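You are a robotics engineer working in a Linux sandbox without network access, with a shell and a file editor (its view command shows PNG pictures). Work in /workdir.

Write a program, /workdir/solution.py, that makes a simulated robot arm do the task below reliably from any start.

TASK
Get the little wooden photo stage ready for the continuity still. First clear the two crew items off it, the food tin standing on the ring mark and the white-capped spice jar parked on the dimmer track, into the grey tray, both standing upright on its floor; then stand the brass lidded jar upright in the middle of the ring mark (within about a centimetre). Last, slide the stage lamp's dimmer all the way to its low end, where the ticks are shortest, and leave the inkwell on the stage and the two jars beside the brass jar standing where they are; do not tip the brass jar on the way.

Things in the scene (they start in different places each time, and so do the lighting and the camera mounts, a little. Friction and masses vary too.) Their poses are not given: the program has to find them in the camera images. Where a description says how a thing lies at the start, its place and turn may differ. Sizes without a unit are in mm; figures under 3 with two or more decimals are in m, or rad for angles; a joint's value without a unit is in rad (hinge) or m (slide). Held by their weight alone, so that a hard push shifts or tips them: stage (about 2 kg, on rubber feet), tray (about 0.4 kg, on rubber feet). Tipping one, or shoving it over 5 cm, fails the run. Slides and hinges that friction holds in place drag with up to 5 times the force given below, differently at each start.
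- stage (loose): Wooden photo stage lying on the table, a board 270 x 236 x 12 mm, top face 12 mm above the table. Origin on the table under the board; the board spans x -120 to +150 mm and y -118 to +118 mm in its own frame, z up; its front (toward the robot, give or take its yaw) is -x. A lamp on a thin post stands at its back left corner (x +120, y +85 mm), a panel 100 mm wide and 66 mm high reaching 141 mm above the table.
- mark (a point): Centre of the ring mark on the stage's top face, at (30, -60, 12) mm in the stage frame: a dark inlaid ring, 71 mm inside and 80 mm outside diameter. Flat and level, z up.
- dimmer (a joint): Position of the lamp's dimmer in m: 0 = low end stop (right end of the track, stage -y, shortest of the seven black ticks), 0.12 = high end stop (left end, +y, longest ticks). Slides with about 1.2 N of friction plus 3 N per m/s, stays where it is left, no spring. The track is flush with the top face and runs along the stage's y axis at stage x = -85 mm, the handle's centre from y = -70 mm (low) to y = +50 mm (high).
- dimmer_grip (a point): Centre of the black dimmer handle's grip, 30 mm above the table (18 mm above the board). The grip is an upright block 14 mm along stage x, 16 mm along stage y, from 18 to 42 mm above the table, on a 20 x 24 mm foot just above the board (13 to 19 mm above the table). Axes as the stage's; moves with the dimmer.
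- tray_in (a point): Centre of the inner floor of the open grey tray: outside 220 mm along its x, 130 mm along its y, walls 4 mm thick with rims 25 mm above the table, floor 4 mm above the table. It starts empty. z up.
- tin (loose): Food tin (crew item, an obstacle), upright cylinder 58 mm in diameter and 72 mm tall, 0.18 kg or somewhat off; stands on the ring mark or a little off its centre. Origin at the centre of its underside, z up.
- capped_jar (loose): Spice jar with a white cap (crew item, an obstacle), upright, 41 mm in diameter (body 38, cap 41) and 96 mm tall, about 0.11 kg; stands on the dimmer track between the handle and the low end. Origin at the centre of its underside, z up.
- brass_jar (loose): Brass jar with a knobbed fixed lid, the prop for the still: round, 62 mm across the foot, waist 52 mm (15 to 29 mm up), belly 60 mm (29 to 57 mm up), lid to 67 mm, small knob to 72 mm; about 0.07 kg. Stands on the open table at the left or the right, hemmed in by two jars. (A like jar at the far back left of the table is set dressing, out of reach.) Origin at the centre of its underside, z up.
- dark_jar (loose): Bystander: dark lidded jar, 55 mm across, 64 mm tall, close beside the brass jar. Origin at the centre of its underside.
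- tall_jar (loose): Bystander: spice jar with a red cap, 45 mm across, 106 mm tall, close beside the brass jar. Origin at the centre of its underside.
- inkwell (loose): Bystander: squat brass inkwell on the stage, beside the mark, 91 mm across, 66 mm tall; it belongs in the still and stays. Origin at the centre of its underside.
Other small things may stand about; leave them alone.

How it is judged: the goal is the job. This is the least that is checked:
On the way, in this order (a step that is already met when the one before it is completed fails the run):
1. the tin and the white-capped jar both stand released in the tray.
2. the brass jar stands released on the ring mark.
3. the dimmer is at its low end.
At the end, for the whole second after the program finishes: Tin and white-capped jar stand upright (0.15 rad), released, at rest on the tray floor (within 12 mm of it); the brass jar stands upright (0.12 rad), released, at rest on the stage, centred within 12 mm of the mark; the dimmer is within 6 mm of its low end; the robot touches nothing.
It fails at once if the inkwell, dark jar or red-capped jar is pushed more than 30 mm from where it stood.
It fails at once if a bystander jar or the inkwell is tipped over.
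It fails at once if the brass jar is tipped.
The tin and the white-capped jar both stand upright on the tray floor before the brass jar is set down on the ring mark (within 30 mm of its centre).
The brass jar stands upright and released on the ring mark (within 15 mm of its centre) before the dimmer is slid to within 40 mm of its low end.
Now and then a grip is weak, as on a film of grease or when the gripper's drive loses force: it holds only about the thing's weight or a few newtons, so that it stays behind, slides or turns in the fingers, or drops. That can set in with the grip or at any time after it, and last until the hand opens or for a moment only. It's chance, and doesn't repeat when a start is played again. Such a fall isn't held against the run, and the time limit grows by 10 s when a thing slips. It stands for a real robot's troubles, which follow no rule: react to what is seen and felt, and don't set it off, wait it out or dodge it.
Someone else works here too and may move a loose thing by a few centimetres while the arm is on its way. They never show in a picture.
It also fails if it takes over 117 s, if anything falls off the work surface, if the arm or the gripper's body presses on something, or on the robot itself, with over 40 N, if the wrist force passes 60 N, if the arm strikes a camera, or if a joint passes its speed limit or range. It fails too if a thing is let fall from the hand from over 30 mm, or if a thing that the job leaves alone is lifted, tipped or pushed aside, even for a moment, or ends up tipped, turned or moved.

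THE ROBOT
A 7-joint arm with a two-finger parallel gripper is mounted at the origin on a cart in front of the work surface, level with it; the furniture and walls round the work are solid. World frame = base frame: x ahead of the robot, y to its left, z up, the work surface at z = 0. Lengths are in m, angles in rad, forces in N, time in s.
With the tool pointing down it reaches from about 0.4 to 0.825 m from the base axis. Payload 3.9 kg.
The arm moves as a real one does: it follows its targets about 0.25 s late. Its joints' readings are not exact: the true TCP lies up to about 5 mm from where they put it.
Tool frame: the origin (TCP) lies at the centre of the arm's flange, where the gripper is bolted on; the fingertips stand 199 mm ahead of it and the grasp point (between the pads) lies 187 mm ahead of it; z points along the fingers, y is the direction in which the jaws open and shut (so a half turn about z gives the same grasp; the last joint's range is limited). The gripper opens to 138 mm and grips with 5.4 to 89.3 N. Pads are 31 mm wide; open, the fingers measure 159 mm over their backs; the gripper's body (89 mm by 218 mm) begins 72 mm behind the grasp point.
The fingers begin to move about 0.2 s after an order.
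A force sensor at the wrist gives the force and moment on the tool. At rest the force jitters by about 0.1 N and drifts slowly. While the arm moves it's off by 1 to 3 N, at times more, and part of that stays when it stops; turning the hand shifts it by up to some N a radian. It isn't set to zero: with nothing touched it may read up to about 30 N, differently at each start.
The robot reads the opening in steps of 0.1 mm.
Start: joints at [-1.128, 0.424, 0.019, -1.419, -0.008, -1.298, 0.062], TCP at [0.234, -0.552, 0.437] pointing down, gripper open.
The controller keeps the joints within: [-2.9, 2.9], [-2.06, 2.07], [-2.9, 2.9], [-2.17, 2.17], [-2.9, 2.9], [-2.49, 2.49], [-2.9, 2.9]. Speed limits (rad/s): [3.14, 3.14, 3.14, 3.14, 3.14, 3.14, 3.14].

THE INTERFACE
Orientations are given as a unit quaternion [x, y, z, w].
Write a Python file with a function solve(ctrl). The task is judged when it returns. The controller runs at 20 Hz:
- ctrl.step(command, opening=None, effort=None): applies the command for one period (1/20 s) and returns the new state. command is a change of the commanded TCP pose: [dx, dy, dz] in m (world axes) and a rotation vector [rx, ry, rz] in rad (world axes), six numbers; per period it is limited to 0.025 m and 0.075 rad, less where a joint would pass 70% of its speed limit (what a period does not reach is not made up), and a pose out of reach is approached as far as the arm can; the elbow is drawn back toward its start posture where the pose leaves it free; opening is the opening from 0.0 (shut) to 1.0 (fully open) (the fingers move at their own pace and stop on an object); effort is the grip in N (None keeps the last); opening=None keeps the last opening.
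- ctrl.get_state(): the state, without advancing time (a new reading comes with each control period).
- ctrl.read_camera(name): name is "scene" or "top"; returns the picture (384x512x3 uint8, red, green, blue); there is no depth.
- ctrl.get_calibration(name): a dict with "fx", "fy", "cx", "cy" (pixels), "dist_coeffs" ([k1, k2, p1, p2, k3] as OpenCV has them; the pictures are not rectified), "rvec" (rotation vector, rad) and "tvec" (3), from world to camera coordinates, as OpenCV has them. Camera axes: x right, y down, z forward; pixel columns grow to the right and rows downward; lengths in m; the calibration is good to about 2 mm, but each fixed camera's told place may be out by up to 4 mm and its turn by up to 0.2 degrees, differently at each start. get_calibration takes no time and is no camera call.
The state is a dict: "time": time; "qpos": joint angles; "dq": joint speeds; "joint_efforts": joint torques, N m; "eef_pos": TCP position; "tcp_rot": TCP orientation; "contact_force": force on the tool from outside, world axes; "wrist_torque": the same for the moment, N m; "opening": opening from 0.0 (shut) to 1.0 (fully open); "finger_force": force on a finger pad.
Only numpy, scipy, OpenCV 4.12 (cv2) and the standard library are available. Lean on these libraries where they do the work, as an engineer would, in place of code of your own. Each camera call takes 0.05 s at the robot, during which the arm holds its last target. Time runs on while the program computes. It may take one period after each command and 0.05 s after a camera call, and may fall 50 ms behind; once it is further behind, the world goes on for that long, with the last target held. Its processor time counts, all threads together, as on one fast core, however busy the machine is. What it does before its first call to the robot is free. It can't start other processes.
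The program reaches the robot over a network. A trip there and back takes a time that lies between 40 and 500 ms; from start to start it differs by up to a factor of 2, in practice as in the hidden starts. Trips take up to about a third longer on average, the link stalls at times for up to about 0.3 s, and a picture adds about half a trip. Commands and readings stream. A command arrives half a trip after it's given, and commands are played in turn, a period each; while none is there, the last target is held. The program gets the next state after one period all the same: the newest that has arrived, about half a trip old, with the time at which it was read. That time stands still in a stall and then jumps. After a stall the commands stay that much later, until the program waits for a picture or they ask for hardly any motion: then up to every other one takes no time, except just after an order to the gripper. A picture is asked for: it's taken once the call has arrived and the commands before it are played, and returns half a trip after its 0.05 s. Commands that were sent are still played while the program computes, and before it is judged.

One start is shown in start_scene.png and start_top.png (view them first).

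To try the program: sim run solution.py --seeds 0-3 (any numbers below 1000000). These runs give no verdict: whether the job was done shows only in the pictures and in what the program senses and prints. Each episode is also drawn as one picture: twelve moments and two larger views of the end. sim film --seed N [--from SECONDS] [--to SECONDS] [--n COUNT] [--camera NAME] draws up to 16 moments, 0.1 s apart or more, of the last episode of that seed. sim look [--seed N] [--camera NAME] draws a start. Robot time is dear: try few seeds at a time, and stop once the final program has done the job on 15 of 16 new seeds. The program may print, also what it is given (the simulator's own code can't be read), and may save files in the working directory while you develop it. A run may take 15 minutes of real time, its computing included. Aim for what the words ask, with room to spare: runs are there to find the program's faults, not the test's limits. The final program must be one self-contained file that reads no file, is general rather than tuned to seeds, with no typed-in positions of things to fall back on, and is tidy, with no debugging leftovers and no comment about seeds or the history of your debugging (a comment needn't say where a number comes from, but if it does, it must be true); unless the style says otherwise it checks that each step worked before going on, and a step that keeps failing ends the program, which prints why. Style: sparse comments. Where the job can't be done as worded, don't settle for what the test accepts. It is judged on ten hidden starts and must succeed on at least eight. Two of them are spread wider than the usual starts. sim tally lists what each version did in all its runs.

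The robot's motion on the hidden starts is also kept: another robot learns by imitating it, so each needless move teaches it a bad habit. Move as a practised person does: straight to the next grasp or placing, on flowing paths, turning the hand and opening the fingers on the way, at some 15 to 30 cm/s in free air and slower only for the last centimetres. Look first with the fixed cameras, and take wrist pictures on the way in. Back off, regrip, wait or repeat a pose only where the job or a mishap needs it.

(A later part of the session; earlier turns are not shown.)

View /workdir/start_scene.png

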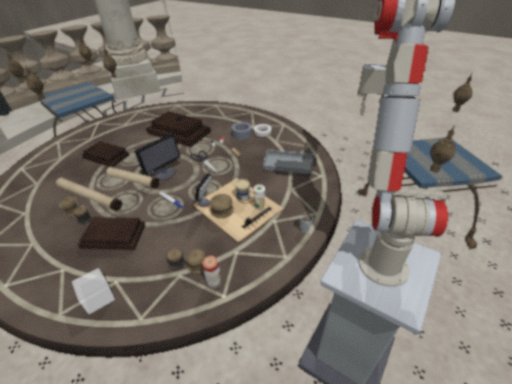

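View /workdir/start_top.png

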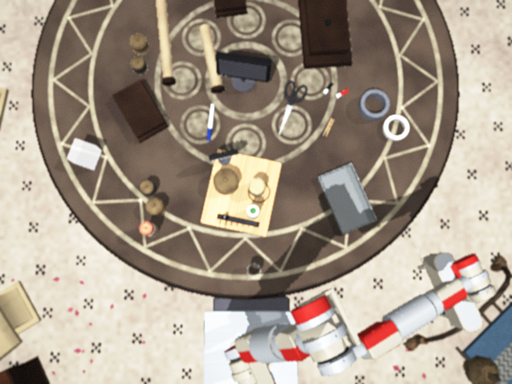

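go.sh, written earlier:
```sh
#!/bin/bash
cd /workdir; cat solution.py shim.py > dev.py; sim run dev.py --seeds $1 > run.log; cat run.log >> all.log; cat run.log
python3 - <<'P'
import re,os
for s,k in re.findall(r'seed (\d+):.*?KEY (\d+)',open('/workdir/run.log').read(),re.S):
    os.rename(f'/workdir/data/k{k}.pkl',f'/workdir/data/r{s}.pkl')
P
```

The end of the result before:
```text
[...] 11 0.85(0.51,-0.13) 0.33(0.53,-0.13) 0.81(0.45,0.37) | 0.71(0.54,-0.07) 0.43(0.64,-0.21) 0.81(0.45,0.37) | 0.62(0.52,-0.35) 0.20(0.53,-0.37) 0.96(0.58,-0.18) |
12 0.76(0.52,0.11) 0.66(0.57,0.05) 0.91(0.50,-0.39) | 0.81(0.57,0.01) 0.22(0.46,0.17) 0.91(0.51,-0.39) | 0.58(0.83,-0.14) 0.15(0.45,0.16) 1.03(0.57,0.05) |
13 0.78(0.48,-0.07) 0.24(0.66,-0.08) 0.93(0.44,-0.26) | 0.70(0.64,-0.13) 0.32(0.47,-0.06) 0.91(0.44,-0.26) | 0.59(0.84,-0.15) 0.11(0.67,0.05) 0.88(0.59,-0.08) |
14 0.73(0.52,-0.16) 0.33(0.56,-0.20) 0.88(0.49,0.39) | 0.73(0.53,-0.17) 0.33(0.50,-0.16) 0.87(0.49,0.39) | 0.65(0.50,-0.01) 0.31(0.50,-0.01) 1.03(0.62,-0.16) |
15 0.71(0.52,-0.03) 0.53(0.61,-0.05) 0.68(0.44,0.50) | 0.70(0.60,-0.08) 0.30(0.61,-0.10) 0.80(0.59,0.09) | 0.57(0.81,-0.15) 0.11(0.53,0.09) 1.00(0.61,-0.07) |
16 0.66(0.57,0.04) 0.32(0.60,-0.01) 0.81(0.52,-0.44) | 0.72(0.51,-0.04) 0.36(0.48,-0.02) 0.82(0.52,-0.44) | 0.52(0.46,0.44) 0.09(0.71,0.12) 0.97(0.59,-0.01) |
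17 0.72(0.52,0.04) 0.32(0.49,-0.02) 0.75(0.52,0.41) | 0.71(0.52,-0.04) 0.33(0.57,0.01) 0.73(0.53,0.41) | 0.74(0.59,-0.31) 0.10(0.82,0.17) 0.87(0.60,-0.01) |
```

```bash
cd /workdir && wc solution.py && cat -n solution.py | sed -n 1,520p
```

```bash
cd /workdir && cat -n solution.py | sed -n '521,$p'
```

```bash
cd /workdir && cat shim.py go.sh ed.py; sim tally | tail -60
```

```text
  937  5086 44467 solution.py
     1	"""Clear the photo stage, stand the brass jar on its mark and turn the dimmer down."""
     2	from dataclasses import dataclass
     3	
     4	import cv2
     5	import numpy as np
     6	from scipy.ndimage import gaussian_filter1d
     7	from scipy.spatial.transform import Rotation
     8	
     9	DT = 0.05
    10	REACH = 0.187           # flange to grasp point
    11	TIP = 0.012             # grasp point to fingertips
    12	PALM = 0.072            # grasp point to gripper body
    13	STROKE = 0.138
    14	GRIP = 16.0
    15	FAST, NEAR, SLOW = 0.27, 0.14, 0.05
    16	ACCEL = 0.8
    17	TURN_ARM = 0.2          # m of path that one rad of turning counts for
    18	INNER, OUTER = 0.43, 0.825  # paths stay between these distances from the base axis
    19	CARRY_HEIGHT = 0.095    # passes over small things that are not looked for
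    20	LOOK_GAP = 0.06         # fingertips above a thing while it is checked
    21	
    22	BOARD_Z, TRAY_Z, RIM_Z, HANDLE_Z = 0.012, 0.004, 0.025, 0.042
    23	MARK = (0.030, -0.060)
    24	TRACK_X, DIMMER_LOW, DIMMER_HIGH = -0.085, -0.070, 0.050
    25	LAMP = ((0.100, 0.120), (0.120, 0.085), (0.135, 0.050))
    26	ZOOM = 2
    27	
    28	# Mean and spread of (brightness, red - blue, greenness) in log units, relative to the table.
    29	COLOURS = {
    30	    "top": {
    31	        "wood": ((0.65, 0.05, 0.20), (0.20, 0.20, 0.07)),
    32	        "grey": ((0.20, -0.32, 0.00), (0.90, 0.09, 0.08)),
    33	        "dot": ((0.25, -0.40, 0.90), (0.50, 0.30, 0.35)),
    34	        "white": ((0.70, -0.28, 0.04), (0.40, 0.09, 0.08)),
    35	        "tin": ((0.68, -0.10, 0.14), (0.20, 0.14, 0.06)),
    36	        "red": ((0.50, 0.25, -0.10), (0.30, 0.18, 0.25)),
    37	        "brass": ((0.15, 0.17, 0.14), (0.30, 0.05, 0.05)),
    38	        "gold": ((0.52, 0.08, 0.24), (0.25, 0.12, 0.08)),
    39	        "navy": ((-0.30, -0.75, -0.12), (0.50, 0.25, 0.20)),
    40	        "spice": ((0.50, -0.04, 0.26), (0.35, 0.12, 0.13)),
    41	    },
    42	    "scene": {
    43	        "wood": ((0.45, 0.15, 0.07), (0.25, 0.06, 0.06)),
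    44	        "grey": ((0.00, -0.24, 0.00), (0.70, 0.07, 0.06)),
    45	        "dot": ((0.15, -0.17, 0.32), (0.60, 0.10, 0.10)),
    46	        "white": ((0.35, -0.13, 0.06), (0.55, 0.07, 0.08)),
    47	        "tin": ((0.32, 0.06, 0.12), (0.50, 0.045, 0.035)),
    48	        "label": ((0.00, -0.14, 0.02), (0.55, 0.09, 0.06)),
    49	        "red": ((0.30, 0.20, -0.08), (0.40, 0.09, 0.08)),
    50	        "brass": ((-0.08, 0.10, 0.075), (0.40, 0.045, 0.04)),
    51	        "brass side": ((-0.38, 0.085, 0.065), (0.28, 0.045, 0.04)),
    52	        "black": ((-0.55, -0.07, 0.01), (0.25, 0.09, 0.07)),
    53	    },
    54	}
    55	
    56	
    57	class Failure(Exception):
    58	    """The job cannot go on."""
    59	
    60	
    61	class Mishap(Exception):
    62	    """A step went wrong and may be tried again."""
    63	
    64	
    65	# ---------------------------------------------------------------- geometry
    66	
    67	def unit(angle):
    68	    return np.stack([np.cos(angle), np.sin(angle)], -1)
    69	
    70	
    71	def bearing(v):
    72	    return np.arctan2(v[..., 1], v[..., 0])
    73	
    74	
    75	def to_world(pose, xy):
    76	    c, s = unit(pose[2])
    77	    return np.asarray(xy) @ np.array([[c, s], [-s, c]]) + pose[:2]
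    78	
    79	
    80	def to_local(pose, xy):
    81	    c, s = unit(pose[2])
    82	    return (np.asarray(xy) - pose[:2]) @ np.array([[c, -s], [s, c]])
    83	
    84	
    85	def box_distance(xy, half):
    86	    return np.linalg.norm(np.maximum(np.abs(xy) - half, 0), axis=-1)
    87	
    88	
    89	def at_height(xy, z):
    90	    xy = np.reshape(xy, (-1, 2))
    91	    return np.c_[xy, np.broadcast_to(z, len(xy))]
    92	
    93	
    94	def place(points, poses):
    95	    """Model points (n, 3) at each of the poses (m, x y yaw z), as (m, n, 3)."""
    96	    px, py, pz = np.asarray(points, np.float32).T
    97	    x, y, yaw, z = np.asarray(poses, np.float32).T[..., None]
    98	    c, s = np.cos(yaw), np.sin(yaw)
    99	    return cv2.merge([x + c * px - s * py, y + s * px + c * py, z + pz])
   100	
   101	
   102	def segments(points):
   103	    return np.stack([points[:-1], points[1:]], 1)
   104	
   105	
   106	def line(a, b, step=0.012):
   107	    return segments(np.linspace(a, b, int(np.linalg.norm(np.subtract(b, a)) / step) + 2))
   108	
   109	
   110	def arc(radius, z, start=0.0, stop=2 * np.pi, centre=(0, 0)):
   111	    angles = np.linspace(start, stop, int((stop - start) * 4.5) + 1)
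   112	    return segments(at_height(centre + radius * unit(angles), z))
   113	
   114	
   115	def rectangle(x0, x1, y0, y1, z):
   116	    corners = at_height([(x0, y0), (x1, y0), (x1, y1), (x0, y1)], z)
   117	    return np.concatenate([line(corners[i - 1], corners[i]) for i in range(4)])
   118	
   119	
   120	def lattice(*axes):
   121	    return np.stack(np.meshgrid(*axes, indexing="ij"), -1).reshape(-1, len(axes))
   122	
   123	
   124	def search(score, centre, span, step, rounds=3):
   125	    """Coarse-to-fine grid search over x, y and yaw."""
   126	    span, step = np.array(span, float), np.array(step, float)
   127	    for _ in range(rounds):
   128	        counts = np.round(span / step)
   129	        poses = lattice(*(c + d * np.arange(-n, n + 1) for c, n, d in zip(centre, counts, step)))
   130	        values = score(at_height(poses[:, :2], poses[:, 2]) @ np.eye(3, 4))
   131	        centre, span, step = poses[values.argmax()], step * (span > 0), step / 3
   132	    return centre, values.max()
   133	
   134	
   135	BOARD_EDGES = np.concatenate([rectangle(-0.120, 0.150, -0.118, 0.118, BOARD_Z),
   136	                              rectangle(-0.0925, -0.0775, -0.084, 0.064, BOARD_Z)])
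   137	BOARD_FACE = at_height(lattice(np.linspace(-0.108, 0.138, 6), np.linspace(-0.106, 0.106, 5)), BOARD_Z)
   138	TRAY_FACE = at_height(lattice(np.linspace(-0.1, 0.1, 6), np.linspace(-0.055, 0.055, 4)), RIM_Z)
   139	TRAY_MARGIN = rectangle(-0.125, 0.125, -0.080, 0.080, RIM_Z)[::3, 0]
   140	_HAND_END = np.concatenate([line((0.029, 0.055, 0), (0.029, 0.086, 0), 0.006),
   141	                            arc(0.025, 0, 0, np.pi / 2, (0.004, 0.086)),
   142	                            arc(0.025, 0, np.pi / 2, np.pi, (-0.004, 0.086)),
   143	                            line((-0.029, 0.055, 0), (-0.029, 0.086, 0), 0.006)])
   144	HAND_EDGES = np.concatenate([_HAND_END, _HAND_END * (1, -1, 1)]) - (0, 0, 0.005)
   145	
   146	
   147	# ---------------------------------------------------------------- vision
   148	
   149	class Camera:
   150	    def __init__(self, ctrl, name):
   151	        self.ctrl, self.name = ctrl, name
   152	        cal = ctrl.get_calibration(name)
   153	        raw = np.array([[cal["fx"], 0, cal["cx"]], [0, cal["fy"], cal["cy"]], [0, 0, 1]])
   154	        self.matrix = np.array([[ZOOM, 0, (ZOOM - 1) / 2], [0, ZOOM, (ZOOM - 1) / 2], [0, 0, 1]]) @ raw
   155	        self.maps = cv2.initUndistortRectifyMap(raw, np.asarray(cal["dist_coeffs"], float), None, self.matrix,
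   156	                                                (512 * ZOOM, 384 * ZOOM), cv2.CV_16SC2)
   157	        self.rot = cv2.Rodrigues(np.asarray(cal["rvec"], float))[0]
   158	        self.pos = -self.rot.T @ np.ravel(cal["tvec"])
   159	        self.table_colour = None
   160	
   161	    def project(self, points):
   162	        points = np.asarray(points, np.float32)
   163	        matrix = self.matrix @ np.c_[self.rot, -self.rot @ self.pos]
   164	        return cv2.perspectiveTransform(points.reshape(1, -1, 3), matrix).reshape(points.shape[:-1] + (2,))
   165	
   166	    def look(self):
   167	        return View(self, self.ctrl.read_camera(self.name))
   168	
   169	
   170	def sample(image, pixels):
   171	    rows = 30000
   172	    return np.concatenate([cv2.remap(image, pixels[i:i + rows], None, cv2.INTER_LINEAR)
   173	                           for i in range(0, len(pixels), rows)])
   174	
   175	
   176	class View:
   177	    """One picture, scoring how well model outlines and colours fit it at given poses."""
   178	
   179	    def __init__(self, camera, picture):
   180	        self.camera, self.name, self.likeness = camera, camera.name, {}
   181	        image = cv2.remap(picture, *camera.maps, cv2.INTER_CUBIC).astype(np.float32)
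   182	        image = cv2.log(cv2.GaussianBlur(image, (0, 0), 1.2) + 20)
   183	        gx, gy = (cv2.Sobel(image, cv2.CV_32F, *d, scale=1 / 8) for d in ((1, 0), (0, 1)))
   184	        xx, yy, xy = (cv2.transform(a, np.ones((1, 3))) for a in (gx * gx, gy * gy, gx * gy))
   185	        gain = cv2.pow(xx + yy + 0.02 ** 2, -0.75)
   186	        self.edges = cv2.merge([(xx - yy) * gain, 2 * xy * gain])
   187	        self.colour = cv2.transform(image, np.array([[1 / 3, 1 / 3, 1 / 3], [1, 0, -1], [-1, 2, -1]]))
   188	        if camera.table_colour is None:
   189	            table = at_height(lattice(np.arange(0.4, 0.8, 0.01), np.arange(-0.45, 0.45, 0.01)), 0)
   190	            camera.table_colour = np.median(sample(self.colour, camera.project(table[None]))[0], 0)
   191	
   192	    def outline(self, shape, poses):
   193	        ends = self.camera.project(place(shape.reshape(-1, 3), poses))
   194	        a, b = ends[:, 0::2], ends[:, 1::2]
   195	        tx, ty = cv2.split(b - a)
   196	        along, across = cv2.split(sample(self.edges, (a + b) / 2))
   197	        return ((along * (ty * ty - tx * tx) - 2 * across * tx * ty) / (tx * tx + ty * ty + 1e-9)).mean(1)
   198	
   199	    def fill(self, colour, points, poses):
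   200	        if colour not in self.likeness:
   201	            mean, spread = np.array(COLOURS[self.name][colour])
   202	            z = cv2.transform(self.colour, np.c_[np.diag(1 / spread), -(mean + self.camera.table_colour) / spread])
   203	            self.likeness[colour] = cv2.exp(cv2.transform(z * z, np.full((1, 3), -0.5)))
   204	        return sample(self.likeness[colour], self.camera.project(place(points, poses))).mean(1)
   205	
   206	
   207	def combine(edges, colour):
   208	    return (2 * edges + 0.7 * colour) * np.minimum(colour / 0.35, 1)
   209	
   210	
   211	@dataclass(eq=False)
   212	class Thing:
   213	    """A round thing; profile (height, radius) and bands (colour, from, to) describe it from the side."""
   214	    name: str
   215	    radius: float
   216	    height: float
   217	    lid_radius: float
   218	    lid_z: float
   219	    lid_colour: str
   220	    side_colour: str = None
   221	    dot: bool = False
   222	    grip_z: float = 0.0
   223	    profile: tuple = ()
   224	    bands: tuple = ()
   225	    foot_colour: str = None
   226	    xy: np.ndarray = None
   227	    last_seen: np.ndarray = None
   228	    heading: float = None   # from foot to lid, if it has fallen over
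   229	
   230	    def fit(self, view, poses):
   231	        """Poses give x, y and the floor height; the model is turned to face the camera."""
   232	        poses = poses.copy()
   233	        poses[:, 2] = bearing(poses[:, :2] - view.camera.pos[:2])
   234	        r, z = self.lid_radius, self.lid_z
   235	        body = [arc(self.radius, 0.003, 2.0, 4.3)]
   236	        parts = [(self.lid_colour, arc(0.78 * r, z)[::3, 0]),
   237	                 ("dot", arc(0.004, z)[::7, 0]) if self.dot else (self.lid_colour, arc(0.35 * r, z)[::7, 0])]
   238	        if view.name == "scene":
   239	            body += [line((0, y, 0.004), (0, y, z - 0.004), 0.008) for y in (-self.radius, self.radius)]
   240	            if self.side_colour:
   241	                wall = [arc(self.radius, h * z, 2.4, 3.9)[::2].mean(1) for h in (0.25, 0.5, 0.72)]
   242	                parts.append((self.side_colour, np.concatenate(wall)))
   243	        edges = view.outline(np.concatenate(body + [arc(r, z)]), poses)
   244	        on_wood = poses[:, 3] == BOARD_Z
   245	        if self.lid_colour == "brass" and on_wood.any():
   246	            # Against the bright board the near rim of a brass lid does not show.
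   247	            edges[on_wood] = view.outline(np.concatenate(body + [arc(1.04 * r, z - 0.005, -1.7, 1.7)]), poses[on_wood])
   248	        colour = np.mean([view.fill(c, points, poses) for c, points in parts], 0)
   249	        return combine(edges, colour)
   250	
   251	    def fit_lying(self, view, poses):
   252	        """Poses give its middle, its heading and the floor height."""
   253	        middle = (self.height / 2, 0, 0)
   254	        side = at_height(self.profile, self.radius)
   255	        corners = np.concatenate([side, side[::-1] * (1, -1, 1), side[:1]]) - middle
   256	        edges = view.outline(np.concatenate([line(a, b) for a, b in segments(corners)]), poses)
   257	
   258	        def band(colour, start, stop):
   259	            along, round_ = lattice(np.arange(start, stop, 0.009), np.linspace(-0.9, 0.9, 4)).T
   260	            return view.fill(colour, np.c_[along, self.radius * (unit(round_)[:, ::-1] + (0, 1))] - middle, poses)
   261	
   262	        value = combine(edges, np.min([band(*b) for b in self.bands], 0))
   263	        return value + 0.5 * band(self.foot_colour, 0.014, 0.034) if self.foot_colour else value
   264	
   265	
   266	class World:
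   267	    """Where things are, in the top camera's frame; offset() leads from there to the arm's frame."""
   268	
   269	    def __init__(self, ctrl):
   270	        self.top, self.scene = Camera(ctrl, "top"), Camera(ctrl, "scene")
   271	        self.jar = Thing("white-capped jar", 0.0195, 0.096, 0.0215, 0.096, "white", dot=True, grip_z=0.062,
   272	                         profile=((0, 0.020), (0.096, 0.021)),
   273	                         bands=(("spice", 0.008, 0.036), ("white", 0.060, 0.090)))
   274	        self.tin = Thing("tin", 0.029, 0.072, 0.027, 0.072, "tin", "label", grip_z=0.052,
   275	                         profile=((0, 0.029), (0.072, 0.029)), foot_colour="navy",
   276	                         bands=(("gold", 0.004, 0.005), ("white", 0.040, 0.062), ("gold", 0.068, 0.069)))
   277	        self.brass = Thing("brass jar", 0.0295, 0.072, 0.0285, 0.060, "brass", "brass side", grip_z=0.043,
   278	                           profile=((0, 0.028), (0.007, 0.029), (0.020, 0.025), (0.034, 0.025), (0.055, 0.027),
   279	                                    (0.062, 0.020), (0.067, 0.008)), bands=(("brass", 0.007, 0.060),))
   280	        self.dark = Thing("dark jar", 0.0275, 0.064, 0.023, 0.058, "brass", "black")
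   281	        self.red = Thing("red-capped jar", 0.0225, 0.106, 0.0225, 0.106, "red")
   282	        self.inkwell = Thing("inkwell", 0.0455, 0.066, 0.043, 0.052, "brass")
   283	        self.things = [self.jar, self.tin, self.brass, self.dark, self.red, self.inkwell]
   284	        self.stage = self.tray = None
   285	        self.sightings = []
   286	        self.scene_bias = {}
   287	
   288	    def floor(self, xy):
   289	        on_stage = box_distance(to_local(self.stage, xy) - (0.015, 0), (0.135, 0.118)) == 0
   290	        in_tray = box_distance(to_local(self.tray, xy), (0.106, 0.061)) == 0
   291	        return on_stage * BOARD_Z + in_tray * TRAY_Z
   292	
   293	    def top_of(self, thing):
   294	        return self.floor(thing.xy) + thing.height
   295	
   296	    def obstacles(self, skip=None):
   297	        """Rows of x, y, radius and height."""
   298	        rows = [(*t.xy, t.radius, self.top_of(t)) for t in self.things if t is not skip and t.xy is not None]
   299	        rows += [(*xy, 0.025, 0.141) for xy in to_world(self.stage, LAMP)]
   300	        if skip != "dimmer":
   301	            rows += [(*to_world(self.stage, (TRACK_X, y)), 0.012, HANDLE_Z) for y in (0.02, DIMMER_HIGH)]
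   302	        return np.array(rows)
   303	
   304	    def ruled_out(self, thing, xy):
   305	        """Places out of the arm's reach or taken by something else."""
   306	        out = np.abs(np.linalg.norm(xy, axis=1) - 0.6) > 0.27
   307	        for other in self.things:
   308	            if other is not thing and other.xy is not None:
   309	                out |= np.linalg.norm(xy - other.xy, axis=1) < 0.8 * (thing.radius + other.radius)
   310	        return out
   311	
   312	    def find(self, thing, views, centre, span, step=0.004):
   313	        def score(poses):
   314	            poses[:, 3] = self.floor(poses[:, :2])
   315	            return np.mean([thing.fit(view, poses) for view in views], 0) - self.ruled_out(thing, poses[:, :2])
   316	
   317	        pose, value = search(score, (*centre, 0), (*np.broadcast_to(span, 2), 0), (step, step, 1))
   318	        return pose[:2], value
   319	
   320	    def find_lying(self, thing, view, centre, span):
   321	        def score(poses):
   322	            poses[:, 3] = self.floor(poses[:, :2])
   323	            return thing.fit_lying(view, poses) - self.ruled_out(thing, poses[:, :2])
   324	
   325	        spots = centre + lattice(*[np.arange(-span, span, 0.006)] * 2)
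   326	        spots = np.c_[spots, np.zeros(len(spots)), self.floor(spots) + thing.radius]
   327	        spots = spots[(sum(view.fill(band[0], arc(0.012, 0)[::7, 0], spots) for band in thing.bands) > 0.25)
   328	                      & ~self.ruled_out(thing, spots[:, :2])]
   329	        if not len(spots):
   330	            return None, 0.0
   331	        poses = np.concatenate([spots + (0, 0, yaw, 0) for yaw in np.arange(24) * np.pi / 12])
   332	        best = poses[score(poses).argmax()]
   333	        return max((search(score, best[:3] + (0, 0, turn), (0.009, 0.009, 0.3), (0.003, 0.003, 0.075))
   334	                    for turn in (0, np.pi)), key=lambda fit: fit[1])
   335	
   336	    def survey(self):
   337	        top, scene = self.top.look(), self.scene.look()
   338	        both = (top, scene)
   339	        pose, _ = search(lambda p: top.fill("wood", BOARD_FACE, p) + scene.fill("wood", BOARD_FACE, p),
   340	                         (0.6, 0, 0), (0.25, 0.4, 0.8), (0.02, 0.02, 0.2), rounds=2)
   341	        self.stage, value = search(lambda p: top.outline(BOARD_EDGES, p), pose,
   342	                                   (0.025, 0.025, 0.25), (0.005, 0.005, 0.04))
   343	        require(value, 0.2, "stage")
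   344	        pose, _ = search(lambda p: top.fill("grey", TRAY_FACE, p) - top.fill("grey", TRAY_MARGIN, p),
   345	                         (0.58, 0, 0), (0.26, 0.62, 1.5), (0.02, 0.02, 0.3), rounds=1)
   346	        self.tray, value = self.find_tray(top, pose)
   347	        require(value, 0.4, "tray")
   348	
   349	        seen, _ = search(lambda p: scene.outline(BOARD_EDGES, p), self.stage,
   350	                         (0.021, 0.021, 0.03), (0.003, 0.003, 0.015))
   351	        self.scene.pos[:2] += (self.stage - seen)[:2]
   352	
   353	        def locate(thing, centre, span, step=0.005):
   354	            xy, _ = self.find(thing, both, centre, span, step)
   355	            thing.xy, value = self.find(thing, [top], xy, 0.006, 0.003)
   356	            require(value, 0.5, thing.name)
   357	            self.scene_bias[thing] = self.find(thing, [scene], thing.xy, 0.006, 0.003)[0] - thing.xy
   358	
   359	        middle = to_world(self.stage, (0.015, 0))
   360	        locate(self.jar, middle, 0.16)
   361	        locate(self.inkwell, middle, 0.12, 0.008)
   362	        locate(self.tin, middle, 0.16)
   363	        locate(self.red, (0.55, 0), (0.28, 0.66), 0.008)
   364	        pairs = []
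   365	        for first, second in ((self.brass, self.dark), (self.dark, self.brass)):
   366	            first.xy, a = self.find(first, [top], self.red.xy, 0.2, 0.005)
   367	            second.xy, b = self.find(second, [top], first.xy, 0.12, 0.005)
   368	            pairs.append((a + b, self.brass.xy, self.dark.xy))
   369	            first.xy = second.xy = None
   370	        _, brass, dark = max(pairs, key=lambda pair: pair[0])
   371	        locate(self.brass, brass, 0)
   372	        locate(self.dark, dark, 0)
   373	        shift = (self.scene_bias[self.jar] + self.scene_bias[self.tin]) / 2
   374	        self.scene.pos[:2] -= shift
   375	        self.scene_bias = {thing: bias - shift for thing, bias in self.scene_bias.items()}
   376	        self.scene_bias["stage"] = self.find_stage(scene)[0] - self.stage
   377	        self.scene_bias["tray"] = self.find_tray(scene, self.tray)[0] - self.tray
   378	        return top
   379	
   380	    def find_tray(self, view, pose):
   381	        """Fits the step from grey to not grey round the tray's silhouette, which shadows leave alone."""
   382	        eye = to_local(pose, view.camera.pos[:2])
   383	        rim = rectangle(-0.110, 0.110, -0.065, 0.065, 0)
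   384	        middle, (dx, dy, _) = rim.mean(1), np.diff(rim, axis=1)[:, 0].T
   385	        outward = at_height(unit(np.arctan2(-dx, dy)), 0)
   386	        middle[:, 2] = RIM_Z * (((eye - middle[:, :2]) * outward[:, :2]).sum(1) < 0)
   387	        inside, outside = (np.concatenate([middle + side * d * outward for d in (0.004, 0.011)]) for side in (-1, 1))
   388	        return search(lambda p: view.fill("grey", inside, p) - view.fill("grey", outside, p), pose,
   389	                      (0.056, 0.056, 0.3), (0.007, 0.007, 0.075))
   390	
   391	    def find_stage(self, view):
   392	        return search(lambda p: view.outline(BOARD_EDGES, p), self.stage, (0.05, 0.05, 0.2), (0.005, 0.005, 0.05))
   393	
   394	    def bias(self, key, view):
   395	        return self.scene_bias[key] if view.name == "scene" else 0 * self.scene_bias[key]
   396	
   397	    def follow_support(self, name, view):
   398	        """Notice that the stage or the tray has been moved, along with what stands on it."""
   399	        old = getattr(self, name)
   400	        start = old + self.bias(name, view)
   401	        if name == "stage":
   402	            (pose, value), least, slack, level = self.find_stage(view), 0.18, 0.005, BOARD_Z
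   403	        else:
   404	            (pose, value), least, slack, level = self.find_tray(view, start), 0.25, 0.008, TRAY_Z
   405	        change = pose - start
   406	        print("  support", name, np.round(change * 1e3, 1), round(float(value), 2))
   407	        if value < least or (view.name == "scene" and np.linalg.norm(change[:2]) < slack and abs(change[2]) < 0.06):
   408	            return
   409	        for thing in self.things:
   410	            if thing.xy is not None and self.floor(thing.xy) == level:
   411	                thing.xy = to_world(old + change, to_local(old, thing.xy))
   412	        setattr(self, name, old + change)
   413	
   414	    def follow(self, thing, view, sure=0.55):
   415	        """Check a thing's place and update it if it has been moved; False if it is not seen."""
   416	        bias = self.bias(thing, view)
   417	        xy, value = self.find(thing, [view], thing.xy + bias, 0.064)
   418	        _, stayed = self.find(thing, [view], thing.xy + bias, 0.003, 0.003)
   419	        print("  track", view.name, thing.name, np.round((xy - bias - thing.xy) * 1e3, 1), round(float(value), 2), round(float(stayed), 2))
   420	        if view.name == "scene" and stayed > max(0.42, value - 0.1):
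   421	            return True
   422	        if value > sure:
   423	            thing.xy = xy - bias
   424	        return value > sure
   425	
   426	    def in_sight(self, camera, thing, xy, pose, gap):
   427	        """Whether most of the thing's lid would show past its neighbours and the arm at this pose."""
   428	        balls = [(*t.xy, self.floor(t.xy) + z, t.radius) for t in self.things if t is not thing and t.xy is not None
   429	                 for z in np.linspace(t.radius, t.height - 0.6 * t.radius, 4)]
   430	        hand = [(0, side * (gap / 2 + 0.005), z, 0.016) for side in (-1, 1) for z in (0, 0.025, 0.05)]
   431	        hand += [(0, y, z, 0.035) for y in np.linspace(-0.08, 0.08, 5) for z in (0.1, 0.13, 0.16)]
   432	        hand += [(-0.045, 0, 0.085, 0.022), (0, 0, 0.22, 0.04), (0, 0, 0.27, 0.04), (0, 0, 0.33, 0.085)]
   433	        balls += [(*to_world(pose[[0, 1, 3]], (x, y)), pose[2] + z, r) for x, y, z, r in hand]
   434	        balls += list(np.linspace((*pose[:2], pose[2] + 0.33, 0.055), (*0.36 * pose[:2], 0.67, 0.11), 8))
   435	        balls = np.array(balls)
   436	        lid = at_height(xy + 0.7 * thing.lid_radius * unit(np.arange(8) * np.pi / 4), self.floor(xy) + thing.lid_z)
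   437	        ray = camera.pos - lid
   438	        ray /= np.linalg.norm(ray, axis=1, keepdims=True)
   439	        to_ball = balls[:, None, :3] - lid
   440	        nearest = np.maximum((to_ball * ray).sum(-1, keepdims=True), 0) * ray
   441	        return (np.linalg.norm(to_ball - nearest, axis=-1) < balls[:, 3:]).any(0).mean() < 0.2
   442	
   443	    def sight_hand(self, view, state):
   444	        """Note how far the gripper's body is seen from where the joints put it."""
   445	        tcp = state["eef_pos"]
   446	        yaw = bearing(Rotation.from_quat(state["tcp_rot"]).apply((1, 0, 0)))
   447	        pose, value = search(lambda p: view.outline(HAND_EDGES, p + (0, 0, 0, tcp[2])), (*tcp[:2], yaw),
   448	                             (0.018, 0.018, 0), (0.002, 0.002, 1))
   449	        print("  hand", np.round((tcp[:2] - pose[:2]) * 1e3, 1), round(float(value), 2))
   450	        if value > 0.11:
   451	            self.sightings.append((*tcp[:2], *(tcp[:2] - pose[:2]), 0.0002 / (value - 0.08)))
   452	
   453	    def offset(self, xy):
   454	        """A small shift and turn fitted to the sightings, trusting the near and clear ones most."""
   455	        rows = [np.c_[np.eye(3) / 0.012, np.zeros(3)]]
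   456	        for x, y, dx, dy, error in self.sightings:
   457	            rx, ry = x - xy[0], y - xy[1]
   458	            rows.append(np.array([[1, 0, -ry, dx], [0, 1, rx, dy]]) / np.hypot(error, 0.002 * np.hypot(rx, ry)))
   459	        rows = np.concatenate(rows)
   460	        return np.linalg.lstsq(rows[:, :3], rows[:, 3], rcond=None)[0][:2]
   461	
   462	
   463	def require(value, least, name):
   464	    print("  found", name, round(float(value), 2))
   465	    if value < least:
   466	        raise Failure(f"cannot find the {name} in the pictures")
   467	
   468	
   469	# ---------------------------------------------------------------- motion
   470	
   471	def orientation(yaw, tilt):
   472	    return Rotation.from_euler("ZYX", (yaw, tilt, np.pi))
   473	
   474	
   475	class Arm:
   476	    """Moves the grasp point; a pose is x, y, z, yaw and tilt about the jaw axis."""
   477	
   478	    def __init__(self, ctrl):
   479	        self.ctrl = ctrl
   480	        self.state = ctrl.get_state()
   481	        self.opening, self.effort = 1.0, GRIP
   482	        self.pose = np.zeros(5)
   483	        self.pose[3] = bearing(Rotation.from_quat(self.state["tcp_rot"]).apply((1, 0, 0)))
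   484	        self.sync()
   485	
   486	    @property
   487	    def gap(self):
   488	        return self.state["opening"] * STROKE
   489	
   490	    @property
   491	    def force(self):
   492	        return np.asarray(self.state["contact_force"])
   493	
   494	    @property
   495	    def position(self):
   496	        return self.state["eef_pos"] + Rotation.from_quat(self.state["tcp_rot"]).apply((0, 0, REACH))
   497	
   498	    @property
   499	    def at_rest(self):
   500	        return np.abs(self.state["dq"]).max() < 0.03
   501	
   502	    def sync(self):
   503	        """Take the measured pose for the commanded one, which removes the arm's sag."""
   504	        self.tcp, self.rot = np.array(self.state["eef_pos"]), Rotation.from_quat(self.state["tcp_rot"])
   505	        self.pose = np.r_[self.position, self.pose[3:]]
   506	
   507	    def refresh(self):
   508	        """Read the state after a picture, and start afresh from it if the arm is not where it was sent."""
   509	        self.state = self.ctrl.get_state()
   510	        if np.linalg.norm(self.position - self.pose[:3]) > 0.03:
   511	            self.wait(lambda: self.at_rest, 1.0)
   512	            self.sync()
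   513	
   514	    def send(self, pose):
   515	        rot = orientation(*pose[3:])
   516	        tcp = pose[:3] - rot.apply((0, 0, REACH))
   517	        command = np.r_[tcp - self.tcp, (rot * self.rot.inv()).as_rotvec()]
   518	        self.state = self.ctrl.step(command, self.opening, self.effort)
   519	        self.pose, self.tcp, self.rot = np.array(pose), tcp, rot
   520
```

```text
   521	    def fingers(self, gap):
   522	        self.opening = float(np.clip(gap / STROKE, 0, 1))
   523	
   524	    def hold(self, seconds):
   525	        for _ in range(round(seconds / DT)):
   526	            self.send(self.pose)
   527	
   528	    def wait(self, done, limit):
   529	        for _ in range(round(limit / DT)):
   530	            if done():
   531	                return True
   532	            self.send(self.pose)
   533	        return done()
   534	
   535	    def move(self, *legs, gap=None, stop=None):
   536	        """Flow through legs of (pose, speed), setting the gap once well under way; False if stop() ended it."""
   537	        scale = np.array([1, 1, 1, TURN_ARM, TURN_ARM])
   538	        corners = np.array([self.pose] + [pose for pose, _ in legs]) * scale
   539	        lengths = np.r_[0, np.cumsum(np.linalg.norm(np.diff(corners, axis=0), axis=1) + 1e-6)]
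   540	        s = np.linspace(0, lengths[-1], int(lengths[-1] / 0.001) + 3)
   541	        ds = s[1]
   542	        path = np.stack([np.interp(s, lengths, column) for column in corners.T], 1)
   543	        pad = 70
   544	        path = gaussian_filter1d(np.pad(path, ((pad, pad), (0, 0)), "reflect", reflect_type="odd"), 16, axis=0)[pad:-pad]
   545	        speed = np.array([v for _, v in legs])[np.clip(np.searchsorted(lengths, s) - 1, 0, len(legs) - 1)]
   546	        bend = np.linalg.norm(np.gradient(np.gradient(path, ds, axis=0), ds, axis=0), axis=1)
   547	        energy = np.minimum(speed ** 2, 1.6 * ACCEL / (bend + 1e-6))
   548	        energy[[0, -1]] = 0
   549	        ramp = 2 * ACCEL * s
   550	        energy = np.minimum(np.minimum.accumulate(energy - ramp) + ramp,
   551	                            np.minimum.accumulate((energy + ramp)[::-1])[::-1] - ramp)
   552	        speed = np.sqrt(np.maximum(energy, 0))
   553	        times = np.r_[0, np.cumsum(2 * ds / (speed[1:] + speed[:-1]))]
   554	        clock = np.arange(-2 * DT, times[-1] + 4 * DT, DT)
   555	        track = np.stack([np.interp(clock, times, column) for column in np.c_[path / scale, s].T], 1)
   556	        track = gaussian_filter1d(track, 2.0, axis=0, mode="nearest")
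   557	        track[-1, :5] = legs[-1][0]
   558	        for *pose, travelled in track:
   559	            if gap is not None and travelled >= min(0.14, 0.7 * lengths[-1]):
   560	                self.fingers(gap)
   561	            self.send(np.array(pose))
   562	            if stop and stop():
   563	                return False
   564	        return True
   565	
   566	
   567	# ---------------------------------------------------------------- the job
   568	
   569	class Job:
   570	    def __init__(self, ctrl):
   571	        self.world = World(ctrl)
   572	        self.arm = Arm(ctrl)
   573	        self.home = self.arm.pose.copy()
   574	        self.synced = False
   575	        self.dimmed = False
   576	
   577	    def pose(self, xy, z, yaw, tilt=0.0):
   578	        return np.r_[xy + self.world.offset(xy), z, yaw, tilt]
   579	
   580	    def look(self, camera):
   581	        view = camera.look()
   582	        self.arm.refresh()
   583	        return view
   584	
   585	    def sees(self, camera, thing, xy):
   586	        return self.world.in_sight(camera, thing, xy, self.arm.pose, self.arm.gap)
   587	
   588	    # Planning
   589	
   590	    def clearance(self, xy, z, yaw, gap, skip):
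   591	        obstacles = self.world.obstacles(skip)
   592	        local = to_local(np.r_[xy, yaw], obstacles[:, :2])
   593	        parts = (((0, 0), (0.016, gap / 2 + 0.012), z - TIP), ((0, 0), (0.032, 0.110), z + PALM),
   594	                 ((-0.04, 0), (0.022, 0.022), z + PALM))
   595	        return min(np.maximum(box_distance(local - centre, half) - obstacles[:, 2], 2 * (bottom - obstacles[:, 3])).min()
   596	                   for centre, half, bottom in parts)
   597	
   598	    def choose_yaw(self, places, z, gap, skip, options=None):
   599	        """The turn of the hand that keeps clear of the neighbours with little turning, and its clearance."""
   600	        now = self.arm.pose[3]
   601	        options = now + np.arange(-18, 18) * np.pi / 36 if options is None else options
   602	        options = [yaw for yaw in np.add.outer(np.arange(-2, 3) * np.pi, options).ravel()
   603	                   if abs(yaw - bearing(places[0])) < 2.4]
   604	        room = {yaw: min(self.clearance(xy, z, yaw, gap, skip) for xy in places) for yaw in options}
   605	        yaw = max(room, key=lambda yaw: min(room[yaw], 0.02) - 0.004 * abs(yaw - now))
   606	        return yaw, room[yaw]
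   607	
   608	    def plan_grasp(self, thing):
   609	        """Height, turn and opening, gripping higher or opening less only where it is cramped."""
   610	        plans = []
   611	        for higher, spare in ((0, 0.036), (0.009, 0.036), (0, 0.026), (0.009, 0.018)):
   612	            z, gap = self.world.floor(thing.xy) + thing.grip_z + higher, 2 * thing.radius + spare
   613	            yaw, room = self.choose_yaw([thing.xy], z, gap, thing)
   614	            plans.append((room, z, yaw, gap))
   615	            if room > 0.01:
   616	                break
   617	        print("  clearance", np.round(max(plans), 3))
   618	        return max(plans)[1:]
   619	
   620	    def route(self, goal, hang=TIP):
   621	        """Legs up, across and down to the goal; hang is how far the load reaches below the grasp point."""
   622	        start = self.arm.pose
   623	        way = np.linspace(start, goal, 41)
   624	        radius = np.linalg.norm(way[:, :2], axis=1)
   625	        via = way[radius.argmin()].copy()
   626	        corners = [start, goal]
   627	        if radius.min() < min(INNER, radius[0], radius[-1]) - 0.01:
   628	            via[:2] *= INNER / radius.min()
   629	            corners.insert(1, via)
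   630	        way = np.concatenate([np.linspace(a[:2], b[:2], 40) for a, b in zip(corners, corners[1:])])
   631	        obstacles = self.world.obstacles()
   632	        distance = np.linalg.norm(way[:, None] - obstacles[:, :2], axis=2).min(0) - obstacles[:, 2]
   633	        far = np.linalg.norm(goal[:2] - start[:2]) > 0.15
   634	        z = max([goal[2], hang + (CARRY_HEIGHT if far else 0.06)]
   635	                + list(obstacles[distance < 0.075, 3] + hang + 0.03)
   636	                + list(obstacles[distance < 0.14, 3] - PALM + 0.03))
   637	        legs = [(np.r_[corner[:2], z, corner[3:]], FAST) for corner in corners[int(start[2] >= z):]]
   638	        if start[2] < z - 0.04:
   639	            legs.insert(0, (start + (0, 0, 0.006, 0, 0), SLOW))
   640	        return legs + [(goal, FAST)]
   641	
   642	    def lookout(self, thing, yaw, gap):
   643	        """The last pose on the way in from which a camera still sees the thing, and that camera."""
   644	        world = self.world
   645	        z = world.top_of(thing) + LOOK_GAP + TIP
   646	        behind = unit(bearing(thing.xy - world.scene.pos[:2]))
   647	        towards = self.arm.pose[:2] - thing.xy
   648	        if np.linalg.norm(towards) < 0.15:
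   649	            towards = np.sign(thing.xy[1]) * unit(bearing(thing.xy) - np.pi / 2)
   650	        options = [(world.scene, d * behind) for d in (0, 0.02, 0.04)]
   651	        options += [(world.top, d * unit(bearing(towards))) for d in np.arange(0.08, 0.3, 0.02)]
   652	        for camera, shift in options:
   653	            pose = self.pose(thing.xy + shift, z, yaw)
   654	            pose[:2] *= min(1, OUTER / np.linalg.norm(pose[:2]))
   655	            if camera is world.top:
   656	                pose[2] = self.route(pose)[-2][0][2]
   657	            if world.in_sight(camera, thing, thing.xy, pose, gap + 0.01):
   658	                break
   659	        return pose, camera
   660	
   661	    def destination(self, thing):
   662	        world = self.world
   663	        if thing is world.brass:
   664	            return to_world(world.stage, MARK)
   665	        other = world.tin if thing is world.jar else world.jar
   666	        if self.in_place(other):
   667	            spots = to_world(world.tray, np.c_[np.linspace(-0.06, 0.06, 25), np.zeros(25)])
   668	            return spots[np.abs(np.linalg.norm(spots - other.xy, axis=1) - 0.094).argmin()]
   669	        spots = to_world(world.tray, [(-0.047, 0), (0.047, 0)])
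   670	        return spots[np.linalg.norm(spots - world.stage[:2], axis=1).argmax()]
   671	
   672	    def in_place(self, thing):
   673	        world = self.world
   674	        if thing.xy is None:
   675	            return False
   676	        if thing is world.brass:
   677	            return np.linalg.norm(to_local(world.stage, thing.xy) - MARK) < 0.009
   678	        return box_distance(to_local(world.tray, thing.xy), np.array((0.110, 0.065)) - thing.radius) == 0
   679	
   680	    def next_thing(self):
   681	        return next((t for t in (self.world.jar, self.world.tin, self.world.brass) if not self.in_place(t)), None)
   682	
   683	    # Checking
   684	
   685	    def check_before_grasp(self, thing, camera):
   686	        arm, world = self.arm, self.world
   687	        view = self.look(camera)
   688	        if not self.synced:
   689	            arm.wait(lambda: np.abs(arm.state["dq"]).max() < 0.1, 0.5)
   690	            world.sight_hand(self.look(world.top), arm.state)
   691	            arm.wait(lambda: arm.at_rest, 0.5)
   692	            arm.sync()
   693	            self.synced = True
   694	        if world.floor(thing.xy) == BOARD_Z:
   695	            world.follow_support("stage", view)
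   696	        if not world.follow(thing, view):
   697	            self.search_for(thing, thing.xy)
   698	            raise Mishap(f"the {thing.name} was not where it had been")
   699	        for other in world.things:
   700	            if other is not thing and other.xy is not None and np.linalg.norm(other.xy - thing.xy) < 0.12:
   701	                if self.sees(camera, other, other.xy):
   702	                    world.follow(other, view, sure=0.75)
   703	
   704	    def check_tray(self, view, held=None):
   705	        """Update the tray and what has been put in it from a picture from above."""
   706	        world = self.world
   707	        if np.linalg.norm(self.arm.pose[:2] - world.tray[:2]) > 0.22:
   708	            world.follow_support("tray", view)
   709	        for thing in (world.jar, world.tin):
   710	            if thing is not held and self.in_place(thing) and self.sees(world.top, thing, thing.xy):
   711	                if not world.follow(thing, view):
   712	                    thing.last_seen, thing.xy = thing.xy, None
   713	
   714	    def search_for(self, thing, near):
   715	        """Find a thing that is not where it should be, standing further back each time it does not show."""
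   716	        arm, world = self.arm, self.world
   717	        thing.xy = None
   718	        print("  searching for", thing.name, near.round(3))
   719	        if arm.pose[2] < 0.15:
   720	            arm.move((np.r_[arm.pose[:2], 0.17, arm.pose[3:]], FAST))
   721	        arm.hold(0.4)
   722	        xy, value = world.find(thing, [self.look(world.scene)], near, 0.1)
   723	        print("    scene", xy.round(3), value)
   724	        if value > 0.6:
   725	            thing.xy = xy - world.scene_bias[thing]
   726	            return
   727	        side = bearing(near) + (-0.75 if bearing(near) > -0.5 else 0.75)
   728	        aside = np.r_[0.48 * unit(side), 0.24, np.clip(arm.pose[3], side - 2, side + 2), 0]
   729	        for pose in (aside, self.home):
   730	            arm.move(*self.route(pose))
   731	            scene, top = self.look(world.scene), self.look(world.top)
   732	            for views, sure in (([scene, top], 0.65), ([top], 0.85)):
   733	                xy, value = world.find(thing, views, (0.56, 0), (0.28, 0.66), 0.006)
   734	                print("    views", len(views), xy.round(3), value)
   735	                if value > sure and (scene in views or not self.sees(world.scene, thing, xy)):
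   736	                    thing.xy = world.find(thing, [top], xy, 0.006, 0.003)[0]
   737	                    return
   738	        raise Failure(f"cannot find the {thing.name} standing anywhere")
   739	
   740	    # Acting
   741	
   742	    def descend(self, xy, z, yaw, top, gap):
   743	        """Lower the hand to z, beside or round something whose top is at the given height."""
   744	        arm = self.arm
   745	        if np.linalg.norm(xy) > OUTER + 0.005:
   746	            raise Failure("what is to be taken lies out of reach")
   747	        above = self.pose(xy, min(top + TIP + 0.03, arm.pose[2]), yaw)
   748	        aside = np.linalg.norm(above[:2] - arm.pose[:2])
   749	        if aside > 0.045 or abs(yaw - arm.pose[3]) > 0.3:
   750	            legs = self.route(above)
   751	        else:
   752	            legs = [(above, 0.6 * NEAR if aside > 0.01 else NEAR)]
   753	        legs += [(self.pose(xy, z + 0.012, yaw), NEAR), (self.pose(xy, z, yaw), 1.5 * SLOW)]
   754	        rest = arm.force
   755	        arm.fingers(gap)
   756	        if not arm.move(*legs, stop=lambda: arm.force[2] - rest[2] > 8):
   757	            arm.move((np.r_[arm.pose[:2], top + LOOK_GAP + TIP, arm.pose[3:]], FAST))
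   758	            raise Mishap("the fingers met something on the way down")
   759	
   760	    def grip(self, width):
   761	        """Close the fingers, meanwhile taking a picture from above; tells whether they hold that width."""
   762	        arm = self.arm
   763	        arm.hold(2 * DT)
   764	        arm.fingers(0)
   765	        arm.hold(3 * DT)
   766	        view = self.look(self.world.top)
   767	        self.world.sight_hand(view, arm.state)
   768	        arm.wait(lambda: arm.state["finger_force"] > 0.6 * GRIP or arm.gap < 0.003, 0.6)
   769	        held = -0.008 < arm.gap - width < 0.005
   770	        if held and arm.state["finger_force"] < 0.6 * GRIP:
   771	            print("The grip is weak: gripping again")
   772	            self.release(width + 0.016)
   773	            arm.fingers(0)
   774	            arm.hold(0.5)
   775	            arm.wait(lambda: arm.state["finger_force"] > 0.6 * GRIP, 0.6)
   776	        print("  gripped", round(arm.gap, 4), round(arm.state["finger_force"], 1))
   777	        return view, held
   778	
   779	    def release(self, gap):
   780	        arm = self.arm
   781	        closed = arm.gap
   782	        arm.fingers(gap)
   783	        if not arm.wait(lambda: arm.gap > min(closed + 0.002, gap - 0.002), 2.0):
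   784	            raise Failure("the gripper does not open")
   785	
   786	    def pick(self, thing):
   787	        """Returns where the thing's foot is in the hand: sideways in the hand's axes, and how far down."""
   788	        arm, world = self.arm, self.world
   789	        z, yaw, gap = self.plan_grasp(thing)
   790	        pose, camera = self.lookout(thing, yaw, gap)
   791	        arm.move(*self.route(pose), gap=gap)
   792	        self.check_before_grasp(thing, camera)
   793	        z, yaw, gap = self.plan_grasp(thing)
   794	        self.descend(thing.xy, z, yaw, world.top_of(thing), gap)
   795	        view, held = self.grip(2 * thing.radius)
   796	        self.check_tray(view, thing)
   797	        if not held:
   798	            self.release(gap)
   799	            self.search_for(thing, thing.xy)
   800	            raise Mishap(f"the {thing.name} was not taken")
   801	        if self.next_thing() not in (thing, None):
   802	            self.release(gap)
   803	            raise Mishap("an item is no longer standing in the tray")
   804	        # Closing centres the thing between the jaws partly by leaning it, so its foot keeps some of that offset.
   805	        foot = to_local(np.r_[arm.position[:2], yaw], self.pose(thing.xy, z, yaw)[:2])
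   806	        print("  foot", foot * 1e3)
   807	        return foot * (1, 0.5), z - world.floor(thing.xy)
   808	
   809	    def put(self, thing, foot, hang):
   810	        arm, world = self.arm, self.world
   811	        gap = 2 * thing.radius + 0.024
   812	        xy = self.destination(thing)
   813	        z = world.floor(xy) + hang
   814	        yaw, _ = self.choose_yaw([xy], z, gap, thing)
   815	        thing.xy = None
   816	
   817	        def lost():
   818	            return arm.gap < 2 * thing.radius - 0.010
   819	
   820	        def goal(height):
   821	            return self.pose(to_world(np.r_[xy, yaw], -foot), height, yaw)
   822	
   823	        def check_held():
   824	            if lost():
   825	                self.search_for(thing, arm.position[:2])
   826	                raise Mishap(f"the {thing.name} slipped out of the fingers")
   827	
   828	        def landed():
   829	            return arm.force[2] - rest[2] > (1.2 if arm.position[2] < z + 0.003 else 4) or lost()
   830	
   831	        arm.move(*self.route(goal(z + 0.045), hang), stop=lost)
   832	        check_held()
   833	        support = "stage" if thing is world.brass else "tray"
   834	        local = to_local(getattr(world, support), xy)
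   835	        world.follow_support(support, self.look(world.scene))
   836	        xy = to_world(getattr(world, support), local)
   837	        check_held()
   838	        rest = arm.force
   839	        aside = np.linalg.norm(goal(z)[:2] - arm.pose[:2]) > 0.008
   840	        first = (goal(z + 0.035), SLOW) if aside else (goal(z + 0.012), NEAR)
   841	        if arm.move(first, (goal(z - 0.0015), SLOW), stop=landed) and not arm.wait(landed, 0.6):
   842	            arm.move((goal(z - 0.006), 0.01), stop=landed)
   843	        print("  put", thing.name, np.round(arm.force - rest, 1), round(arm.position[2] - z, 4), round(arm.pose[2] - z, 4), "yaw-stage", round(yaw - world.stage[2], 2))
   844	        check_held()
   845	        if arm.position[2] > arm.pose[2] + 0.005 and arm.force[2] - rest[2] > 4:
   846	            arm.move((goal(arm.position[2] - 0.002), NEAR))
   847	        self.release(gap)
   848	        thing.xy = xy
   849	
   850	    def check_stage(self):
   851	        """Look from above at all that has been set in place; raises if something is no longer there."""
   852	        world = self.world
   853	        view = self.look(world.top)
   854	        world.follow_support("stage", view)
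   855	        self.check_tray(view)
   856	        if self.sees(world.top, world.brass, world.brass.xy) and not world.follow(world.brass, view):
   857	            self.search_for(world.brass, world.brass.xy)
   858	        print("  brass off", np.round((to_local(world.stage, world.brass.xy) - MARK) * 1e3, 1))
   859	        if self.next_thing():
   860	            raise Mishap(f"the {self.next_thing().name} is not in its place")
   861	
   862	    def dim(self):
   863	        """Push the handle along its track with the shut fingers until the end stop is felt."""
   864	        arm, world = self.arm, self.world
   865	        start, z_start, z_end = DIMMER_HIGH + 0.012, 0.044, 0.035
   866	        sweep = to_world(world.stage, [(TRACK_X, y) for y in np.linspace(0.085, -0.055, 6)])
   867	        yaw, room = self.choose_yaw(sweep, z_end, 0, "dimmer", [world.stage[2]])
   868	        standoff = 0.008 + 0.0112
   869	        if room < 0.01:
   870	            turned = self.choose_yaw(sweep, z_end, 0, "dimmer", [world.stage[2] + np.pi / 2])
   871	            if turned[1] > room:
   872	                yaw, standoff = turned[0], 0.008 + 0.0155
   873	        print("  dimmer room", room, standoff)
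   874	
   875	        def behind(y):
   876	            return to_world(world.stage, (TRACK_X, y + standoff))
   877	
   878	        def handle(position):
   879	            return to_local(world.stage, position[:2] - world.offset(position[:2]))[1] - standoff
   880	
   881	        def push():
   882	            return (arm.force - rest)[:2] @ unit(world.stage[2] + np.pi / 2)
   883	
   884	        def at_stop():
   885	            trail.append(arm.position)
   886	            if handle(arm.position) > DIMMER_LOW + 0.008:
   887	                drag.append(push())
   888	                return push() > 14
   889	            return push() > np.median(drag[-10:]) + 1.5
   890	
   891	        def slide(y, z, speed):
   892	            return self.pose(behind(y), z, yaw), speed
   893	
   894	        arm.move(*self.route(self.pose(behind(start), 0.09, yaw)), gap=0)
   895	        self.check_stage()
   896	        self.descend(behind(start), z_start, yaw, HANDLE_Z, 0)
   897	        rest, drag, trail = arm.force, [0.0], []
   898	        # The path sinks as it goes, so that the fingers' friction holds the stage down rather than lifting it.
   899	        if arm.move(slide(DIMMER_LOW + 0.008, z_end + 0.002, 0.1), slide(DIMMER_LOW - 0.002, z_end + 0.0005, 0.04), stop=at_stop):
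   900	            if not arm.wait(at_stop, 1.1) and arm.move(slide(DIMMER_LOW - 0.0055, z_end, 0.02), stop=at_stop):
   901	                arm.wait(at_stop, 0.9)
   902	        felt = at_stop()
   903	        print("  dimmer at", round(handle(arm.position), 4), felt, np.median(drag[-10:]), push(), arm.force - rest, handle(arm.pose))
   904	        clear = handle(arm.position) + 0.008
   905	        arm.move(slide(clear, z_end + 0.003, NEAR), slide(clear, 0.11, FAST), stop=lambda: trail.append(arm.position))
   906	        self.check_stage()
   907	        reached = min(map(handle, trail))
   908	        print("  reached", reached)
   909	        if not DIMMER_LOW - 0.008 < reached < DIMMER_LOW + (0.005 if felt else 0.001):
   910	            raise Mishap("the dimmer did not reach its low end")
   911	        self.dimmed = True
   912	
   913	    def run(self):
   914	        world = self.world
   915	        world.sight_hand(world.survey(), self.arm.state)
   916	        mishaps = {}
   917	        while self.next_thing() or not self.dimmed:
   918	            thing = self.next_thing()
   919	            try:
   920	                if thing is None:
   921	                    self.dim()
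   922	                elif thing.xy is None:
   923	                    self.search_for(thing, thing.last_seen)
   924	                else:
   925	                    self.put(thing, *self.pick(thing))
   926	            except Mishap as why:
   927	                mishaps[thing] = mishaps.get(thing, 0) + 1
   928	                if mishaps[thing] > 3:
   929	                    raise Failure(why)
   930	                print("Trying again:", why)
   931	
   932	
   933	def solve(ctrl):
   934	    try:
   935	        Job(ctrl).run()
   936	    except Failure as why:
   937	        print("Stopped:", why)
```

```text

FAULTS=(3,)
DROP=1

import pickle as _pk, builtins as _b
_solve = solve
class _Rec:
    def __init__(s,c): s.c=c; s.until=0; s.armed=False; s.grips=0; s.log=[]; s.pics=[]; s.cal={n:c.get_calibration(n) for n in('top','scene')}
    def late(s):
        s.n=getattr(s,'n',0)+1
        if DROP and s.n<14: return False
        s.n=0; return True
    def get_state(s): return s.c.get_state()
    def get_calibration(s,n): return s.cal[n]
    def step(s,cmd,opening=None,effort=None):
        st=s.c.get_state()
        if s.until>0: s.until-=1; opening=s.forced
        elif opening==0 and st['finger_force']>8 and (np.hypot(*cmd[:2])>.012 if DROP else cmd[2]>.001) and not s.armed and s.late():
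            s.armed=True; s.grips+=1
            if s.grips in FAULTS: s.until=14; s.forced=st['opening']+.04; print('INJECT',s.grips)
        if opening>.3 and s.until==0: s.armed=False
        r=s.c.step(cmd,opening,effort); s.log.append((np.array(cmd),opening,effort,r)); return r
    def read_camera(s,n):
        p=s.c.read_camera(n); s.pics.append((n,p,s.c.get_state(),len(s.log))); return p
def solve(ctrl):
    global print
    r=_Rec(ctrl)
    print=lambda *a: _b.print('%.1f'%ctrl.get_state()['time'],*a)
    key='%05d'%(abs(r.cal['scene']['tvec'][0]*1e7)%1e5); _b.print('KEY',key)
    try:
        job=Job(r)
        _sv=job.world.survey
        def sv():
            v=_sv(); job.stage0=job.world.stage.copy(); return v
        job.world.survey=sv
        try: job.run()
        except Failure as e: print('STOPPED',e)
        print('END')
        a=job.arm; w=job.world
        a.move((np.r_[a.pose[:2],.2,a.pose[3:]],.3),(np.r_[a.pose[0]-.08,a.pose[1]+(.27 if w.tray[1]<0 else -.27),.22,a.pose[3:]],.4)); a.hold(.3)
        v=w.top.look(); st,_=w.find_stage(v); print('CHECK stage',np.round((st-job.stage0)*1e3,1)); w.stage=st
        for t in w.things[:3]:
            if t.xy is not None:
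                xy,val=w.find(t,[v],t.xy,.04); print('CHECK',t.name,np.round((to_local(st,xy)-MARK if t is w.brass else to_local(w.tray,xy))*1e3,1),round(float(val),2))
        r.read_camera('scene')
    finally: _pk.dump(dict(log=r.log,pics=r.pics,cal=r.cal),open('/workdir/data/k%s.pkl'%key,'wb'))
#!/bin/bash
cd /workdir; cat solution.py shim.py > dev.py; sim run dev.py --seeds $1 > run.log; cat run.log >> all.log; cat run.log
python3 - <<'P'
import re,os
for s,k in re.findall(r'seed (\d+):.*?KEY (\d+)',open('/workdir/run.log').read(),re.S):
    os.rename(f'/workdir/data/k{k}.pkl',f'/workdir/data/r{s}.pkl')
P
s=open('/workdir/solution.py').read()
def rep(a,b):
    global s
    assert s.count(a)==1,(s.count(a),a)
    s=s.replace(a,b)
def between(a,b,new):
    global s
    i=s.index(a); j=s.index(b,i); s=s[:i]+new+s[j:]
def done(): open('/workdir/solution.py','w').write(s)
version 1, grab.py: 2 runs, on seeds 0-1; peak wrist force 0 N, highest fall 0 mm, largest shift of a thing to be left alone 0 mm
version 2, grab.py: 20 runs, on seeds 0-19; peak wrist force 0 N, highest fall 0 mm, largest shift of a thing to be left alone 0 mm
version 3, probe.py: 1 runs, on seeds 0; peak wrist force 2 N, highest fall 0 mm, largest shift of a thing to be left alone 0 mm
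version 4, dev.py: 3 runs, on seeds 0-2; peak wrist force 30 N, highest fall 0 mm, largest shift of a thing to be left alone 0 mm
version 5, dev.py: 4 runs, on seeds 2-5; peak wrist force 23 N, highest fall 0 mm, largest shift of a thing to be left alone 0 mm
version 6, dev.py: 8 runs, on seeds 6-13; peak wrist force 52 N, highest fall 0 mm, largest shift of a thing to be left alone 96 mm
version 7, dev.py: 5 runs, on seeds 7,9-12; peak wrist force 61 N, highest fall 0 mm, largest shift of a thing to be left alone 85 mm
version 8, dev.py: 7 runs, on seeds 3,7,12,14-17; peak wrist force 31 N, highest fall 0 mm, largest shift of a thing to be left alone 6 mm
version 9, dev.py: 2 runs, on seeds 7,17; peak wrist force 11 N, highest fall 0 mm, largest shift of a thing to be left alone 0 mm
version 10, dev.py: 1 runs, on seeds 1; peak wrist force 4 N, highest fall 116 mm, largest shift of a thing to be left alone 0 mm
version 11, dev.py: 2 runs, on seeds 0,5; peak wrist force 23 N, highest fall 109 mm, largest shift of a thing to be left alone 0 mm
version 12, dev.py: 1 runs, on seeds 6; peak wrist force 8 N, highest fall 79 mm, largest shift of a thing to be left alone 0 mm
The program as it stands hasn't run.
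```

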